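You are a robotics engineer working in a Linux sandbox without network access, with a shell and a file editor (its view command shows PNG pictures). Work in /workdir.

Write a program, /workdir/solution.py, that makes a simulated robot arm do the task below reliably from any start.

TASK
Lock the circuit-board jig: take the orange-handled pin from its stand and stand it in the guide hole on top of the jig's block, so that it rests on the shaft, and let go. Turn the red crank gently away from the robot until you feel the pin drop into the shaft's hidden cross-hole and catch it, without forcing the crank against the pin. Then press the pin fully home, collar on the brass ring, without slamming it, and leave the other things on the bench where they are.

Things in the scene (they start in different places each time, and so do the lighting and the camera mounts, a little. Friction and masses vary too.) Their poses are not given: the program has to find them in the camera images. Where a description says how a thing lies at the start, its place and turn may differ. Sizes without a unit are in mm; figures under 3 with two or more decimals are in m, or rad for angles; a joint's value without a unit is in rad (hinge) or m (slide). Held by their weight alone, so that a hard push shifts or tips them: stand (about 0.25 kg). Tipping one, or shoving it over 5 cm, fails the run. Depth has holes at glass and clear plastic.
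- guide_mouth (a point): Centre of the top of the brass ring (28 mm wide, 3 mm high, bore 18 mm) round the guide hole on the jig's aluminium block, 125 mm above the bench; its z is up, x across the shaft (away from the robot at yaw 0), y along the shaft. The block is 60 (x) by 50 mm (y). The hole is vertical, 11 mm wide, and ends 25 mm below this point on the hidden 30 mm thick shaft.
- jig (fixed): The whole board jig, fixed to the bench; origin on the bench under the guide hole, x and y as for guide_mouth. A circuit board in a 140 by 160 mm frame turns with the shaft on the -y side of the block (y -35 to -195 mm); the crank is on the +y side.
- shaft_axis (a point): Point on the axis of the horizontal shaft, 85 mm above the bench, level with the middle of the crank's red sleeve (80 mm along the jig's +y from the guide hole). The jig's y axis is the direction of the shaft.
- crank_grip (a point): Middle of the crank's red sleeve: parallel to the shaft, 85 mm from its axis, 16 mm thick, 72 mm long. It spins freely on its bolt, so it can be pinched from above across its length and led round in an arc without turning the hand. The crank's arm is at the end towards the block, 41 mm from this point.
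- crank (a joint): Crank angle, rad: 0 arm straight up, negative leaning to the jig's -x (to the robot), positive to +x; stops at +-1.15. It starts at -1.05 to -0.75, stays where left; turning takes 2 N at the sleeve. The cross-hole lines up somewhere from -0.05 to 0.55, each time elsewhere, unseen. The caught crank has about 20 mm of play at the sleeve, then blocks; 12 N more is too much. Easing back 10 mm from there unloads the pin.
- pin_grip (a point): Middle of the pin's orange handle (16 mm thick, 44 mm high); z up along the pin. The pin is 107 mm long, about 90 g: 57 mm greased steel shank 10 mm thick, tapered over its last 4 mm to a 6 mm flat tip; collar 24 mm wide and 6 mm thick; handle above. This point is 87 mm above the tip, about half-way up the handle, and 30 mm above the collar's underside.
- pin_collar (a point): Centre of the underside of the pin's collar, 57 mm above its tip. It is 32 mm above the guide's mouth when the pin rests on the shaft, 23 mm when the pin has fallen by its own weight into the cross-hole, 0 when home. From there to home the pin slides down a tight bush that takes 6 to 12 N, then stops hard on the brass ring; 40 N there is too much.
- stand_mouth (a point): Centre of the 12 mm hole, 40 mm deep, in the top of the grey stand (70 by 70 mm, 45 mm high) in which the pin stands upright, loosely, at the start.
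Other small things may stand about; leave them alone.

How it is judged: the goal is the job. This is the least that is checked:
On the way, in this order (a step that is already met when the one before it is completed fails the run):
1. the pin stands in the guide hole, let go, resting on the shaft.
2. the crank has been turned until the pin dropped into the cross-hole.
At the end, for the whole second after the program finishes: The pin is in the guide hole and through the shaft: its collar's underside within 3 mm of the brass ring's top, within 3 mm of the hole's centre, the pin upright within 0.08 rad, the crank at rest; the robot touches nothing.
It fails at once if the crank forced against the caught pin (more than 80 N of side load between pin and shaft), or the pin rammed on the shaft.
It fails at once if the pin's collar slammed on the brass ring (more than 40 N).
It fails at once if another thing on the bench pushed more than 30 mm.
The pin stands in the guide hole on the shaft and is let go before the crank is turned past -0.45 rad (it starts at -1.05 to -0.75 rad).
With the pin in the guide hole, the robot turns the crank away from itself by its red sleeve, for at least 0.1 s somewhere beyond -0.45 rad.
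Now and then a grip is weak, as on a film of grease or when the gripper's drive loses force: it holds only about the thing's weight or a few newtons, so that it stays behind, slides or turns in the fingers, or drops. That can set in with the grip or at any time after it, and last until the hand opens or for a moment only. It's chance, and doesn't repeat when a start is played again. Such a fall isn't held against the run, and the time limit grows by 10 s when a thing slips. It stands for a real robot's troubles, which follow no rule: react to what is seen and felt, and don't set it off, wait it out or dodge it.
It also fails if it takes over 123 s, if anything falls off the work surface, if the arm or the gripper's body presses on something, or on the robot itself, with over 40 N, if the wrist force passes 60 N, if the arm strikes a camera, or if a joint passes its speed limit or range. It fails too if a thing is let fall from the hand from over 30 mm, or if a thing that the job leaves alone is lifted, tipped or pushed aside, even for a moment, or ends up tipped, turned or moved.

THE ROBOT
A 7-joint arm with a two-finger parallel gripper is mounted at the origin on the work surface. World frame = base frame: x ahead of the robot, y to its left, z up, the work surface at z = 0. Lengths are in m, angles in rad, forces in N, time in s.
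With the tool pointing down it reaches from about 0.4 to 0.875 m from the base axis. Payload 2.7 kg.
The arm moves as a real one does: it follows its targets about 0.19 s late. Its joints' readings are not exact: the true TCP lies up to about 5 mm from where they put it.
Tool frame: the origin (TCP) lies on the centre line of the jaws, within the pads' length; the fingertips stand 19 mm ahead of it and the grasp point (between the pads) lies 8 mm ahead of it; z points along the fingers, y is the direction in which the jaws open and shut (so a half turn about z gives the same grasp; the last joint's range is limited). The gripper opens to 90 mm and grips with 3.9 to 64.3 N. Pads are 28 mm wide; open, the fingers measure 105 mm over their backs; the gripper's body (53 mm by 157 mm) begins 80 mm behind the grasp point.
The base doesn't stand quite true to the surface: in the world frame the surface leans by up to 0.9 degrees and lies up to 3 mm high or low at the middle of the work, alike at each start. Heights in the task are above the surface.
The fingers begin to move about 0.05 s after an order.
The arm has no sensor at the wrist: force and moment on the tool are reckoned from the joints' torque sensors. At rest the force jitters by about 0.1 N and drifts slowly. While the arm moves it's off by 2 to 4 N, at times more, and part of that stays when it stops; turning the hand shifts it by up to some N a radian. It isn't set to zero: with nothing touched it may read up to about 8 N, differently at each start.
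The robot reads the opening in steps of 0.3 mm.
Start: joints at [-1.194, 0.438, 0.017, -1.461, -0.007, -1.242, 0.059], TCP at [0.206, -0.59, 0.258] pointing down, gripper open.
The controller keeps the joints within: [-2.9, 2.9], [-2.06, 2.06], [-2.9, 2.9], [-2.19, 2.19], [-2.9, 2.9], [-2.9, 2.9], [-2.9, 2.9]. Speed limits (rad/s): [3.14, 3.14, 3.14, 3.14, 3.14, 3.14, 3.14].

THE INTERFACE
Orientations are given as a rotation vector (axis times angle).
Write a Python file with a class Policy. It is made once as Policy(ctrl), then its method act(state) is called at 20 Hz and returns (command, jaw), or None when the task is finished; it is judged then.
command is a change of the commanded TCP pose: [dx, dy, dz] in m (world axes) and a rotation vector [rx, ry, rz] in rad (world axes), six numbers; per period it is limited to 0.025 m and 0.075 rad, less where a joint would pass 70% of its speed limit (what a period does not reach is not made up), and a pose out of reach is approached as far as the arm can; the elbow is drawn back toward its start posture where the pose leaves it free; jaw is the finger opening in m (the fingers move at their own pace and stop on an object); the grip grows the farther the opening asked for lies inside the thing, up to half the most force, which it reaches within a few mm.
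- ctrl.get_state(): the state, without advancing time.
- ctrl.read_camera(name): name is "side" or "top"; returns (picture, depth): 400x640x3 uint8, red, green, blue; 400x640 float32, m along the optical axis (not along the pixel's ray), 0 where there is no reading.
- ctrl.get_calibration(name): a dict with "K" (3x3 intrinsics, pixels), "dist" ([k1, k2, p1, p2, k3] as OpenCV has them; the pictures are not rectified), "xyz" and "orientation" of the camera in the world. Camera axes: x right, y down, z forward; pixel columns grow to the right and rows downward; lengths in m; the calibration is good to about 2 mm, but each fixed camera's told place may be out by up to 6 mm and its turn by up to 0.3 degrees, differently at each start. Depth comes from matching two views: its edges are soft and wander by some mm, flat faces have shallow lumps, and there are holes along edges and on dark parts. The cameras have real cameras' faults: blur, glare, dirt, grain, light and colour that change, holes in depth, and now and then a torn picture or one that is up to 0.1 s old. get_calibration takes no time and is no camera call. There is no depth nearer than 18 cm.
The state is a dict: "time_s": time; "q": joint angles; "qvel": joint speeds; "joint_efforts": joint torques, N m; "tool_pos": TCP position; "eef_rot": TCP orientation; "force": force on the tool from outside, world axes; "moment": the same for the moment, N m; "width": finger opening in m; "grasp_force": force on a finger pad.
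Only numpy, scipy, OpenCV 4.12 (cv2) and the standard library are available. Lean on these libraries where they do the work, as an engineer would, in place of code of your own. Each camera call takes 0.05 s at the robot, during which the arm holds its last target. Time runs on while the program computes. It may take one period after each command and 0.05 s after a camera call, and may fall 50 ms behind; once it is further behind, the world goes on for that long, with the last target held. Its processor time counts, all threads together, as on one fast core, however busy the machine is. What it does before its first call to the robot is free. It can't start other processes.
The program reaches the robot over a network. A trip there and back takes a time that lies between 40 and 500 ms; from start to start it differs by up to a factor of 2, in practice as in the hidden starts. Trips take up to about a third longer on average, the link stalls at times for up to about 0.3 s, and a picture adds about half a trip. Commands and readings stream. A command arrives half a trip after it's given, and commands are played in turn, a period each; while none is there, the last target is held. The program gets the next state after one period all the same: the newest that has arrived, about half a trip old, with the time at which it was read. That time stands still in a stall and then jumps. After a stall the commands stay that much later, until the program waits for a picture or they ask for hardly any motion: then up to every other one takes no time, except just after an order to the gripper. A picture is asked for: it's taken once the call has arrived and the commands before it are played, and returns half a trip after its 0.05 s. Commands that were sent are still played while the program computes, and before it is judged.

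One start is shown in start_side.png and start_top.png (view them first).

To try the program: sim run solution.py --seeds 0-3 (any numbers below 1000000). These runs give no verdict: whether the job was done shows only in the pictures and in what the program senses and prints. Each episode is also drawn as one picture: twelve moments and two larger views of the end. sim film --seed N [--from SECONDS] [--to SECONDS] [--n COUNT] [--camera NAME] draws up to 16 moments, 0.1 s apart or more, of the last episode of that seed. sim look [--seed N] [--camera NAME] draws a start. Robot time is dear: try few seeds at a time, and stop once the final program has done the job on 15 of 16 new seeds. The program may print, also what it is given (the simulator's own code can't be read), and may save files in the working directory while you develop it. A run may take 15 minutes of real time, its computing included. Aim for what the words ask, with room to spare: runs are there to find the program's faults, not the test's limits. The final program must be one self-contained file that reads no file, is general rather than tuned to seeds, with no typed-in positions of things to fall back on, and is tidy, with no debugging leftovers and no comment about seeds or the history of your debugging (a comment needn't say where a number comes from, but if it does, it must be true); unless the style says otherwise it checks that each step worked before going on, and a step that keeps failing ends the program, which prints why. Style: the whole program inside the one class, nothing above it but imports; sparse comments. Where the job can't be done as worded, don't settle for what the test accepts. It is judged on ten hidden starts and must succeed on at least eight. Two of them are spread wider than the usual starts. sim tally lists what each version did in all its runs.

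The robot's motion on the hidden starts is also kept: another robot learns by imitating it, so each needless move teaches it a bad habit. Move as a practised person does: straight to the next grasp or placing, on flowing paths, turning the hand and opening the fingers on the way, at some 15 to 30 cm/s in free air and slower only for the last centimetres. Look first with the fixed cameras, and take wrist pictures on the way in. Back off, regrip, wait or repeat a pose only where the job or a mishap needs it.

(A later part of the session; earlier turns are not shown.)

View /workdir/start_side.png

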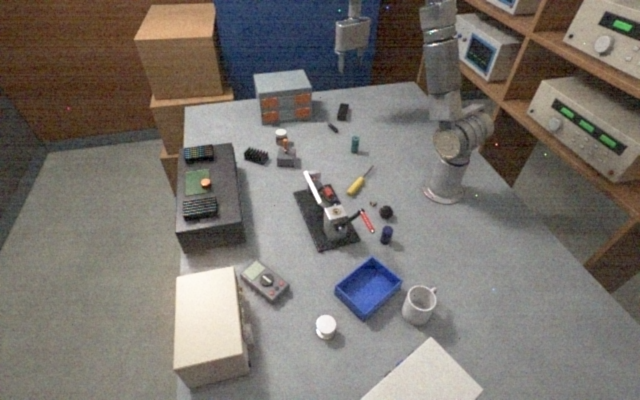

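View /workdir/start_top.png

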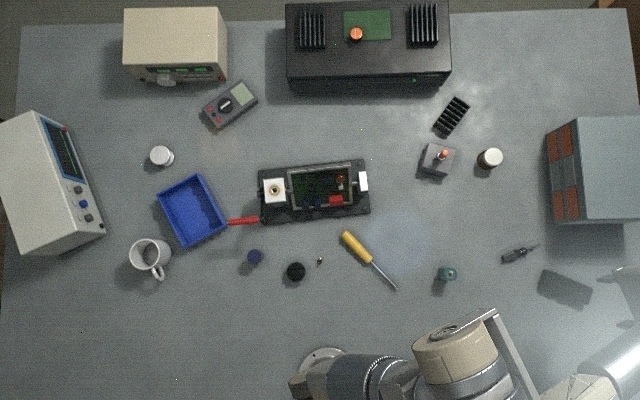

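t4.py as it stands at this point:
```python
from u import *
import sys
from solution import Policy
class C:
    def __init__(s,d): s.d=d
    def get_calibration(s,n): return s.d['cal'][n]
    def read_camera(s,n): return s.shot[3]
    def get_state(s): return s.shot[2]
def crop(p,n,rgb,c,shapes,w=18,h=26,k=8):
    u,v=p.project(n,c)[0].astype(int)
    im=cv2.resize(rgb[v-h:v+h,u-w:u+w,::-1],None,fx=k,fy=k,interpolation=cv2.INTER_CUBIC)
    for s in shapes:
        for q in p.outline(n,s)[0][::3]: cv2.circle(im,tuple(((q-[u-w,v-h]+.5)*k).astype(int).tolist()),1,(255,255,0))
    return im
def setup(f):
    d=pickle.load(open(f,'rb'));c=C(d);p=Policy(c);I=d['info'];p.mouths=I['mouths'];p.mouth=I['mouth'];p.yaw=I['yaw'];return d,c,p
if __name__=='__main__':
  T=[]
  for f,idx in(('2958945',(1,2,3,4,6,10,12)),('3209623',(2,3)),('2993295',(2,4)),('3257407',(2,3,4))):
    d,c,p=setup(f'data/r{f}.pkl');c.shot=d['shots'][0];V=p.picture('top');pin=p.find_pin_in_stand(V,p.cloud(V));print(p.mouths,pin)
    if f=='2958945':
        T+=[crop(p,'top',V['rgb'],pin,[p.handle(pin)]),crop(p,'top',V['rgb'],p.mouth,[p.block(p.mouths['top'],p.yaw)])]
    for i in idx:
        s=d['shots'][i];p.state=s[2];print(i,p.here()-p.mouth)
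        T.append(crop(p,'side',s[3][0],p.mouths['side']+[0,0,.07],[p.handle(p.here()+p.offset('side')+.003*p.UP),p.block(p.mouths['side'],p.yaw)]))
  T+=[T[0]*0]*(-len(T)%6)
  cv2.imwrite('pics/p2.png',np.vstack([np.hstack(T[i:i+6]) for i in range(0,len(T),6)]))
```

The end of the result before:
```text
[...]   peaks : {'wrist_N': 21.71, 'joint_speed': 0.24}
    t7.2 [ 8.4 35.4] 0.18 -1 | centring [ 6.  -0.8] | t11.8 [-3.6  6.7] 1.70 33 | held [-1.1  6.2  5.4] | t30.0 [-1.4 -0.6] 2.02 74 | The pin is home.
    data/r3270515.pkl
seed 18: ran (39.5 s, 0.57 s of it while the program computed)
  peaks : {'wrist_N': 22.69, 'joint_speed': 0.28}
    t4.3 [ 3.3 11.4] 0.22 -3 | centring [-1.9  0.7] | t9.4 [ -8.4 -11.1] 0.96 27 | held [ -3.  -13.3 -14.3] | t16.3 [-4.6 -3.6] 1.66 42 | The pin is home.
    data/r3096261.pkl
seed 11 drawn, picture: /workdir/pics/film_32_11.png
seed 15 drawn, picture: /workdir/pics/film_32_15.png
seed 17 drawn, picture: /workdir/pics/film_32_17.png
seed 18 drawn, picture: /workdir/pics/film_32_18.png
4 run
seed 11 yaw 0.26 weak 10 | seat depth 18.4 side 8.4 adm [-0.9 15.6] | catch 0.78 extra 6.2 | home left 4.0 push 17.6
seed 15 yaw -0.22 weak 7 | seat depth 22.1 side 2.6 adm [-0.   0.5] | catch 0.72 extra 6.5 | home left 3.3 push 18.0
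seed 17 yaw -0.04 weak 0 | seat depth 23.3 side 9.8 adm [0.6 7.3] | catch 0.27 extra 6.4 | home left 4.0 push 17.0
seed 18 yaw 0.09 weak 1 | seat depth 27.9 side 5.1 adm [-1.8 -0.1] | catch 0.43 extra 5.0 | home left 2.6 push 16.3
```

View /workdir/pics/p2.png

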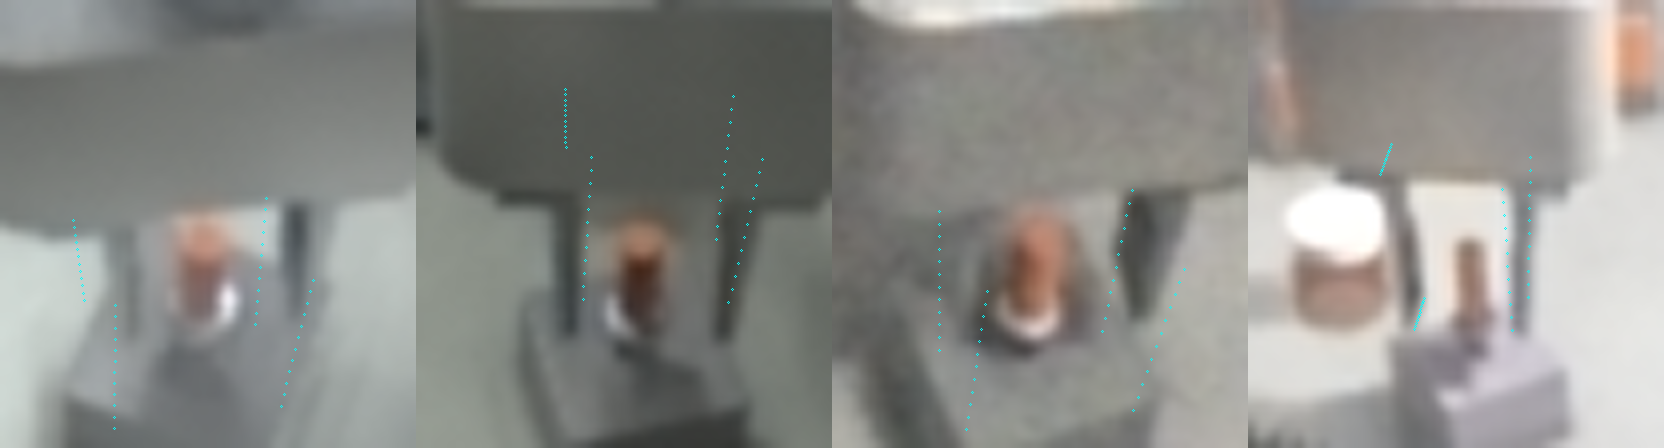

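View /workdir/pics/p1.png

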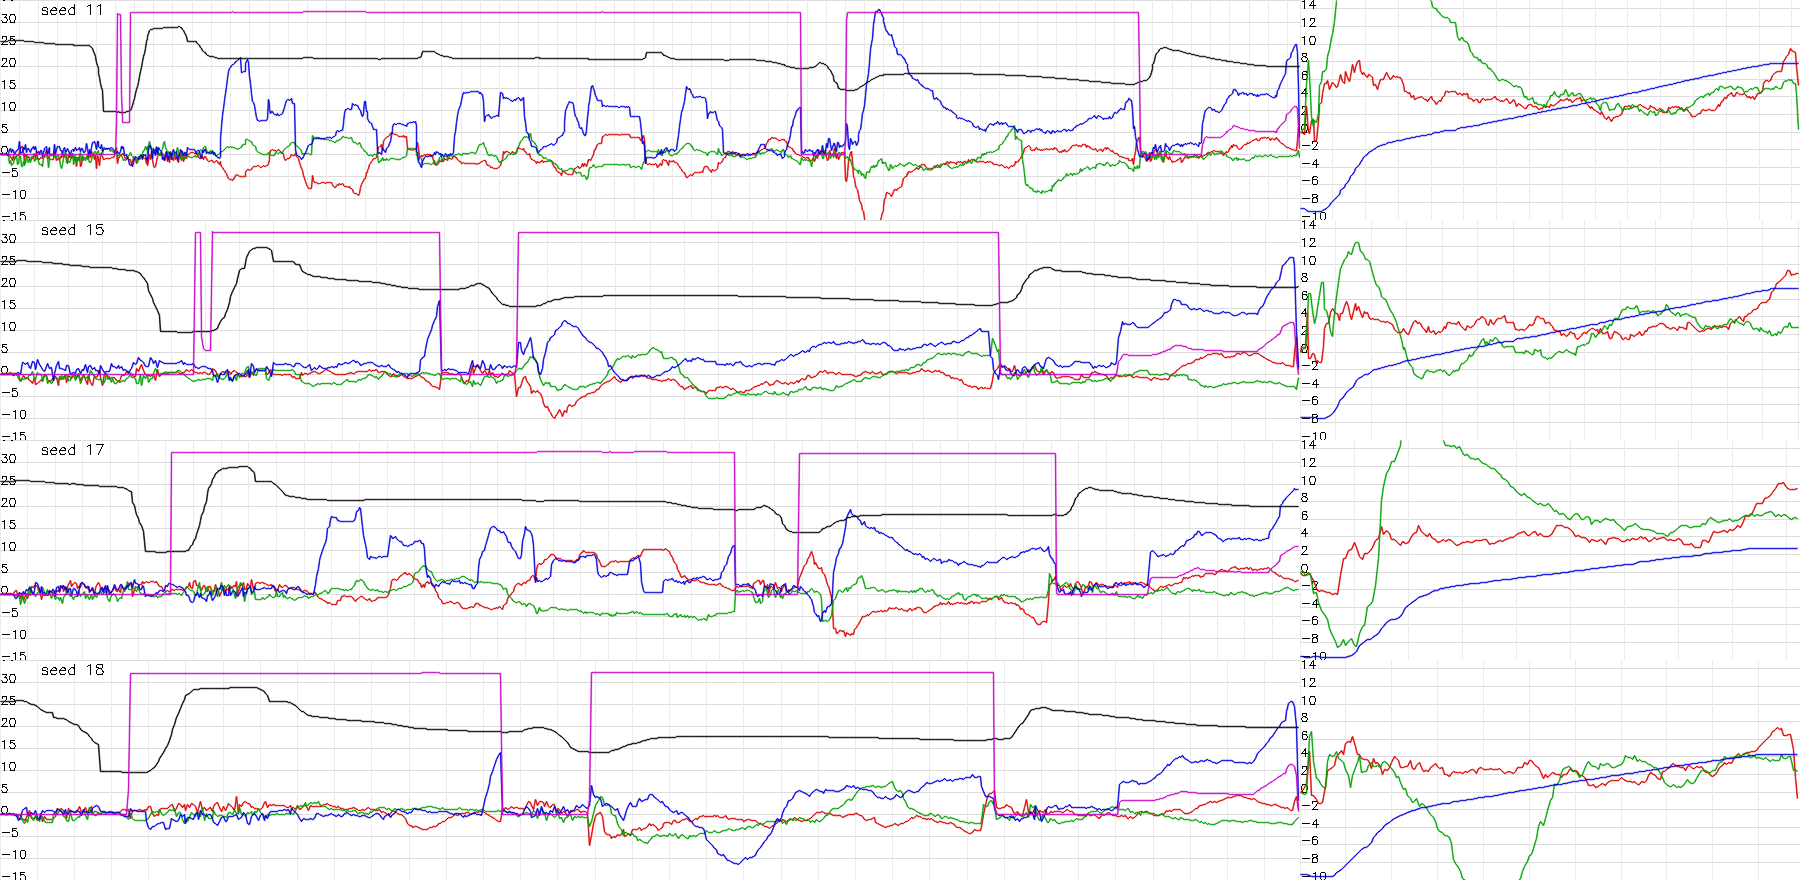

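```bash
cd /workdir; cat > t9.py <<'E'
from t4 import *
import glob
T=[]
fs=[f'data/old/r{i}.pkl' for i in(2900265,2989882,3003898,3134145)]+sorted(glob.glob('data/r*.pkl'))
for f in fs+[0,1,6,7]:
    if isinstance(f,int):
        e=load(f);d=dict(cal={n:e[n+'_cal'] for n in('top','side')},shots=[(0,n,e['st'],e[n][0]) for n in('top','side')])
    else: d=pickle.load(open(f,'rb'))
    c=C(d);p=Policy(c);V={};U=p.UP
    for c.shot in d['shots'][:2]: V[c.shot[1]]=p.picture(c.shot[1])
    P=p.relief(p.cloud(V['top']));m=p.mouths=p.find_jig(V,P)[0];p.mouth=(m['top']+m['side'])/2;pin=p.find_pin_in_stand(V,P);o=[]
    for n in V:
        s=p.cams[n]['pos']-pin;ac=p.axes(np.arctan2(-s[0],s[1]))[0];ac*=np.sign(ac[0]);h=pin+p.offset(n)+p.fit_handle(n,V[n],pin)[0]
        r=[(p.match(n,V[n],p.pin(h,U+l*ac,.017),np.zeros((1,3)))[1],l) for l in np.arange(-.1,.11,.02)]
        o.append((n,round(max(r)[1],2),round(max(r)[0]-r[5][0],2)))
        T.append(crop(p,n,V[n]['rgb'],h-.015*U,p.pin(pin+p.offset(n) if n=='top' else h,U,.017)[1:3],15,15,7))
    print(f,pin[:2],*[' '.join(map(str,x)) for x in o],[plane(cloud(d['cal'][n],V[n]['depth']),V[n]['depth'])[0] for n in V])
T+=[T[0]*0]*(-len(T)%8)
cv2.imwrite('pics/p2.png',np.vstack([np.hstack(T[i:i+8]) for i in range(0,len(T),8)]))
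for f in(3270515,2958945):
    d,c,p=setup(f'data/r{f}.pkl');g=[l for l in d['log'] if l[0].endswith('lower_pin')];f0=np.mean([l[1]['force'] for l in g[:15]],0);print(f)
    for l in g[25::9]: print('cmd',((l[2][:3]-p.mouth+[0,0,.008])*1e3).round(1),((l[1]['tool_pos']-p.mouth)*1e3).round(1),(l[1]['force']-f0).round(1),round(l[3]['phase'],1))
E
OMP_NUM_THREADS=1 python3 t9.py
```

View /workdir/pics/p2.png

```text
data/old/r2900265.pkl [ 0.5462 -0.4375] top 0.02 0.03 side 0.0 0.0 [array([ 0.0041, -0.0014, -0.0104]), array([ 0.0041, -0.0004, -0.0034])]
data/old/r2989882.pkl [0.5474 0.2624] top -0.02 0.0 side 0.02 0.01 [array([ 0.0043, -0.0016,  0.0009]), array([ 0.0065, -0.0008, -0.0012])]
data/old/r3003898.pkl [ 0.5695 -0.2376] top -0.02 0.04 side 0.0 0.0 [array([ 0.0085, -0.0018,  0.008 ]), array([ 0.0096,  0.0002, -0.0039])]
data/old/r3134145.pkl [ 0.4019 -0.3125] top -0.02 0.04 side -0.02 0.07 [array([ 0.0054, -0.0048,  0.006 ]), array([ 0.0055, -0.0075,  0.0078])]
data/r2958945.pkl [0.5501 0.4128] top -0.04 0.03 side -0.04 0.08 [array([ 0.0007, -0.0038,  0.0073]), array([ 0.0065, -0.0021,  0.0059])]
data/r2963792.pkl [0.504  0.2453] top 0.0 0.0 side 0.0 0.0 [array([ 0.0031, -0.0015,  0.0005]), array([ 0.0023, -0.0037,  0.0016])]
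data/r2993295.pkl [0.4231 0.3919] top -0.02 0.02 side 0.0 0.0 [array([ 0.0064, -0.0032, -0.0025]), array([ 0.0051,  0.0015, -0.0048])]
data/r2998865.pkl [ 0.4597 -0.2574] top -0.04 0.11 side -0.04 0.12 [array([ 0.0068, -0.005 ,  0.006 ]), array([ 0.0092, -0.0037,  0.0061])]
data/r3086116.pkl [ 0.4377 -0.2383] top -0.02 0.04 side 0.04 0.02 [array([ 0.0075,  0.0018, -0.0031]), array([ 0.0042, -0.0022,  0.0057])]
data/r3096261.pkl [ 0.5407 -0.3209] top 0.04 0.11 side 0.0 0.0 [array([ 0.0063,  0.0029, -0.0044]), array([0.007 , 0.0033, 0.001 ])]
data/r3201558.pkl [0.4284 0.2031] top 0.02 0.01 side 0.0 0.0 [array([ 0.0052, -0.0041,  0.0023]), array([ 0.008 , -0.0053,  0.0013])]
data/r3209623.pkl [0.5186 0.3374] top 0.02 0.05 side 0.04 0.05 [array([ 0.0059, -0.0028, -0.0065]), array([ 0.0027, -0.0068, -0.0005])]
data/r3232404.pkl [ 0.5034 -0.2667] top -0.04 0.0 side 0.0 0.0 [array([ 0.0092, -0.0006,  0.0035]), array([ 0.0002, -0.0034,  0.0057])]
data/r3257407.pkl [ 0.4059 -0.2364] top 0.0 0.0 side -0.02 0.05 [array([0.0046, 0.002 , 0.0009]), array([ 0.0029,  0.0011, -0.0029])]
data/r3270515.pkl [0.4652 0.377 ] top 0.0 0.0 side 0.02 0.06 [array([ 0.0023, -0.0003, -0.003 ]), array([ 0.0071, -0.0063,  0.0148])]
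0 [ 0.5682 -0.4098] top 0.0 0.0 side 0.06 0.05 [array([ 0.0045, -0.0006,  0.006 ]), array([ 0.0004, -0.0002,  0.0002])]
1 [ 0.5195 -0.4359] top 0.02 0.07 side -0.02 0.05 [array([ 0.0045,  0.0035, -0.0027]), array([ 0.0026, -0.0038,  0.0031])]
6 [0.5128 0.3877] top 0.02 0.02 side -0.02 0.02 [array([ 0.0067, -0.0076,  0.0109]), array([ 0.0107, -0.004 ,  0.0005])]
7 [ 0.5168 -0.441 ] top -0.02 0.09 side -0.06 0.15 [array([ 0.0083, -0.0024, -0.0004]), array([ 0.0049, -0.0028,  0.003 ])]
3270515
cmd [ 0.8 -2.3 85.2] [ 0.9 -2.7 90. ] [-1.4 -0.1 -1. ] 0.0
cmd [ 1.1 -2.  88.8] [ 1.4 -2.7 88.8] [-2.7  1.   8.9] 0.8
cmd [-1.  -2.6 89.1] [ 2.1 -2.9 88.5] [-3.9  2.  16.4] 3.3
cmd [ 2.7 -4.6 89.4] [ 2.2 -2.6 88.4] [-2.   1.5 15.5] 5.4
cmd [ 3.9 -0.1 89.8] [ 2.3 -4.4 88.4] [-2.3  3.6 18.6] 6.9
cmd [-0.3  2.  89.9] [ 2.7 -3.5 88.8] [-3.1  1.8  7.3] 8.1
cmd [-4.  -0.9 89.8] [ 2.9 -3.1 88.8] [-2.1  1.2  7.6] 9.1
cmd [-3.6 -5.7 89.9] [ 1.  -3.3 88.7] [ 1.7  1.4 11.8] 10.1
cmd [ 0.5 -8.3 89.9] [-0.3 -3.4 88.8] [ 3.1  2.7 10.1] 10.9
cmd [ 5.2 -7.  90. ] [-0.2 -6.6 88.8] [-0.   6.7 10.6] 11.7
cmd [ 6.4 -5.2 89.3] [ 2.3 -8.3 89.5] [0.1 4.1 0.6] 12.0
cmd [ 6.1 -4.6 88.1] [ 5.5 -6.6 90.1] [-3.3  3.6  1.5] 12.0
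cmd [ 5.7 -3.9 87. ] [ 5.7 -6.4 89.9] [-3.5  4.2  2.1] 12.0
cmd [ 5.  -3.3 85.9] [ 7.3 -4.8 89.7] [-4.2  3.9  1.1] 12.0
cmd [ 5.7 -1.  87.4] [ 7.3 -4.3 88.9] [-4.4  3.2  9. ] 12.3
cmd [ 5.5  3.9 87.6] [ 7.4 -4.  88.7] [-4.6  3.  14. ] 13.0
cmd [ 2.2  7.5 87.8] [ 7.5 -1.1 88.7] [-2.   0.2 10.8] 13.7
cmd [-2.6  8.3 87.8] [ 7.3  2.8 88.7] [ 0.5 -1.7  8.1] 14.4
cmd [-7.   6.1 87.9] [ 4.5  5.2 88.1] [ 2.7 -2.  10. ] 15.0
cmd [-6.1  5.9 85.7] [ 0.3  5.1 86.5] [ 6.4 -3.   2.5] 0.3
cmd [-5.8  6.6 85.2] [-0.3  5.  86.6] [ 6.6 -2.8  6.7] 1.6
cmd [-7.   3.9 85. ] [-0.2  5.  86.6] [ 6.2 -3.   6.4] 4.1
cmd [-2.6  4.6 85. ] [-0.2  5.  85.9] [ 8.4 -3.8  7.6] 5.9
cmd [-3.6  9.2 84.9] [-0.2  5.  85.6] [ 7.5 -3.9  7. ] 7.3
cmd [-3.3  9.1 83.9] [ 0.2  5.2 86. ] [ 5.2 -3.7  3.3] 7.4
cmd [-2.4  8.6 82.7] [ 0.2  7.1 86.1] [ 5.9 -3.8  3.5] 7.4
cmd [-3.9  9.  84.4] [ 0.2  7.  85.5] [ 6.8 -3.4  6.8] 8.0
cmd [-2.6  8.5 83.1] [ 0.3  7.1 84.4] [ 8.7 -4.1 -0.5] 8.0
cmd [-1.   8.  77.9] [ 0.3  7.1 84.4] [ 8.8 -4.  -0.7] 8.0
cmd [ 0.6  7.5 71.2] [ 1.1  7.2 82.1] [ 7.4 -4.4  2.4] 8.0
cmd [ 1.3  7.  67. ] [ 2.5  7.3 76.8] [ 2.5 -4.4  1.9] 8.0
cmd [ 1.4  6.4 65.2] [ 2.9  7.4 70.9] [ 1.6 -4.8  2.7] 8.0
cmd [ 1.4  5.7 63.4] [ 3.1  7.4 68.5] [ 0.8 -4.1  2.5] 8.0
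cmd [ 1.4  5.2 61.6] [ 3.1  7.4 66.8] [ 0.9 -3.8  2.7] 8.0
2958945
cmd [ 2.  -2.2 91.6] [ 2.4 -3.4 91.5] [-2.5  0.2 12. ] 1.1
cmd [-0.  -3.5 92.1] [ 2.9 -3.4 91.3] [-4.3  0.7 20.2] 3.6
cmd [ 4.1 -4.7 92.7] [ 2.8 -3.7 91.3] [-3.8  1.5 18.4] 5.6
cmd [ 4.6 -0.1 93.3] [ 2.5 -4.9 91.4] [-2.3  2.  15.9] 7.0
cmd [ 0.1  1.5 93.3] [ 2.9 -3.5 91.7] [-1.7 -0.4  7.3] 8.2
cmd [-3.3 -1.9 93.2] [ 2.9 -3.2 91.6] [-0.9 -0.4 12.2] 9.3
cmd [-2.3 -6.6 93.3] [-0.4 -3.  91.4] [ 1.8 -0.5  8.6] 10.2
cmd [ 2.  -8.8 93.3] [-1.5 -5.3 91.4] [-0.3  0.6 11.3] 11.0
cmd [ 6.6 -7.1 93.4] [-1.5 -7.  91.4] [ 0.9  1.8 11.3] 11.8
cmd [ 7.3 -6.3 92.5] [ 2.7 -8.8 93.1] [-2.4 -0.7 -1.2] 12.0
cmd [ 6.4 -6.3 91.4] [ 4.3 -8.4 93.5] [-6.6 -0.8  2. ] 12.0
cmd [ 5.6 -5.9 90.3] [ 4.9 -6.6 93. ] [-5.5  2.7  3.3] 12.0
cmd [ 4.8 -5.6 89.2] [ 4.9 -6.5 93. ] [-5.3  2.6  3.5] 12.0
cmd [ 4.3 -5.  91.1] [ 5.  -6.3 92.6] [-5.7  2.2  5.1] 12.1
cmd [ 5.3 -0.2 90.9] [ 4.8 -6.  91.7] [-6.2  3.   9.9] 12.8
cmd [ 2.9  4.  91. ] [ 4.9 -5.6 91.7] [-7.7  2.  10.8] 13.5
cmd [-1.6  5.9 91. ] [ 5.4 -2.9 91.7] [-4.8  0.2  9. ] 14.1
cmd [-6.4  4.6 91. ] [ 4.  -0.4 91.7] [-0.5 -1.1  6.6] 14.8
cmd [-8.3  2.7 89.7] [-3.   3.8 90.8] [ 2.9 -2.3 -0.2] 15.1
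cmd [-7.6  2.7 88.6] [-6.8  3.6 92. ] [ 5.4 -1.9  2.1] 15.1
cmd [-8.8 -0.3 90.1] [-7.   3.  91.7] [ 5.5 -1.9  6.7] 15.5
cmd [-2.2 -4.3 97.1] [ -8.8  -5.3 107.6] [ 1.1 -3.1 -0.7] 0.0
cmd [-2.2 -4.3 92.3] [ -3.3  -6.4 100.2] [-0.2 -1.6 -0.4] 0.0
cmd [-2.2 -4.3 89. ] [ 0.1 -5.2 96.3] [-0.3 -1.8 -0.7] 0.0
cmd [-2.  -4.1 91.7] [-1.4 -4.9 91.7] [ 0.4 -0.9  7. ] 0.6
cmd [-3.9 -4.1 91.8] [-1.  -5.1 91.5] [-0.8 -0.6 13.6] 3.0
cmd [-0.9 -6.8 92.1] [-1.  -5.1 91.5] [-0.9 -0.5 13.9] 5.2
cmd [ 1.1 -2.7 92.4] [-1.5 -6.5 91.5] [-0.4  1.7 13.3] 6.7
cmd [-2.7  0.1 92.4] [-0.3 -5.6 91.7] [-1.9 -0.9  8. ] 8.0
cmd [-6.8 -2.4 92.4] [-0.2 -4.6 91.6] [-1.5 -2.5 11. ] 9.0
cmd [-6.9 -7.2 92.6] [-2.8 -4.4 91.5] [ 1.5 -0.9 12.4] 10.0
cmd [ -3.  -10.2  92.8] [-3.6 -4.3 91.5] [ 1.8 -0.7 12.3] 10.9
cmd [ 1.7 -9.3 93. ] [-3.7 -7.4 91.6] [1.7 3.  6.8] 11.7
cmd [ 3.  -7.8 92.2] [ 0.6 -9.9 93.1] [-0.3  2.   1.4] 11.9
cmd [ 3.  -7.7 91. ] [  2.2 -10.1  93.1] [-0.3 -1.4  1. ] 11.9
cmd [ 3.  -7.7 89.9] [ 2.2 -9.9 92.7] [-0.3 -2.4  2.1] 11.9
cmd [ 2.9 -7.8 88.8] [ 3.4 -9.1 92.1] [-3.3 -4.3  3.8] 11.9
cmd [ 4.4 -4.4 90.4] [ 4.4 -9.2 91.7] [-3.5 -4.2 11.3] 12.5
cmd [ 3.4  0.4 90.4] [ 4.7 -7.  91.7] [-1.5 -5.   7.4] 13.2
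cmd [ 0.2  3.2 90.2] [ 5.2 -2.5 91.5] [-1.6 -6.5  5. ] 13.8
cmd [-2.5  3.8 90.4] [ 3.7  3.1 90.2] [ 2.3 -3.5 13.9] 14.1
cmd [-2.   3.7 90.5] [ 2.2  4.6 90. ] [ 5.3 -3.2 10.8] 14.1
cmd [-1.   3.7 90.7] [ 2.2  4.7 90. ] [ 5.6 -3.2 10.6] 14.1
cmd [-0.   3.7 90.8] [ 2.2  4.7 90. ] [ 5.6 -3.1 10.5] 14.1
cmd [ 2.1 10.6 95.5] [  1.1   5.2 105.8] [-1.2 -0.1 -1.1] 0.0
cmd [ 2.1 10.6 90.6] [  3.1   7.8 102.3] [-0.3 -0.5 -0. ] 0.0
cmd [ 2.1 10.6 87.3] [ 2.2 10.1 92.5] [-0.5 -1.1  0.7] 0.0
cmd [ 2.3 10.7 90. ] [ 2.5 10.4 90. ] [-2.1  0.3  7.7] 0.6
cmd [ 0.4 10.8 90.2] [ 2.9 10.8 89.7] [-3.9  1.7 14.5] 3.0
cmd [ 3.4  8.  90.4] [ 3.  11.4 89.6] [-2.9  0.2 12.6] 5.2
cmd [ 5.4 12.2 90.6] [ 2.7 11.4 89.7] [-1.5 -0.5 11.3] 6.7
cmd [ 1.5 14.9 90.6] [ 3.7 11.4 89.8] [-2.6 -0.   9.4] 8.0
cmd [-2.3 12.9 90.3] [ 3.2 14.3 89. ] [ 0.2 -0.9  0.1] 8.9
cmd [-2.1 12.9 87.9] [-2.  14.8 90.5] [ 1.1 -1.3  0.3] 8.9
cmd [-2.  12.9 86.8] [-1.7 13.4 89.8] [ 0.9 -1.5 -0.7] 8.9
cmd [-1.9 12.9 85.6] [-1.7 13.1 89.4] [ 1.1 -1.8 -0.3] 8.9
cmd [-1.8 12.9 84. ] [-1.3 13.1 87.8] [ 1.9 -0.2  0.7] 8.9
cmd [-1.5 12.9 80. ] [-1.  13.2 85.3] [ 3.6 -0.1  0.9] 8.9
cmd [-0.6 12.9 73.3] [-0.9 12.8 82.3] [ 4.7 -0.  -0.1] 8.9
cmd [ 0.3 12.9 67.8] [-0.7 12.3 77.3] [ 4.5 -0.5 -0.7] 8.9
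cmd [ 0.9 12.9 70.1] [-0.1 11.8 71.6] [ 2.5 -1.8  6. ] 8.9
```

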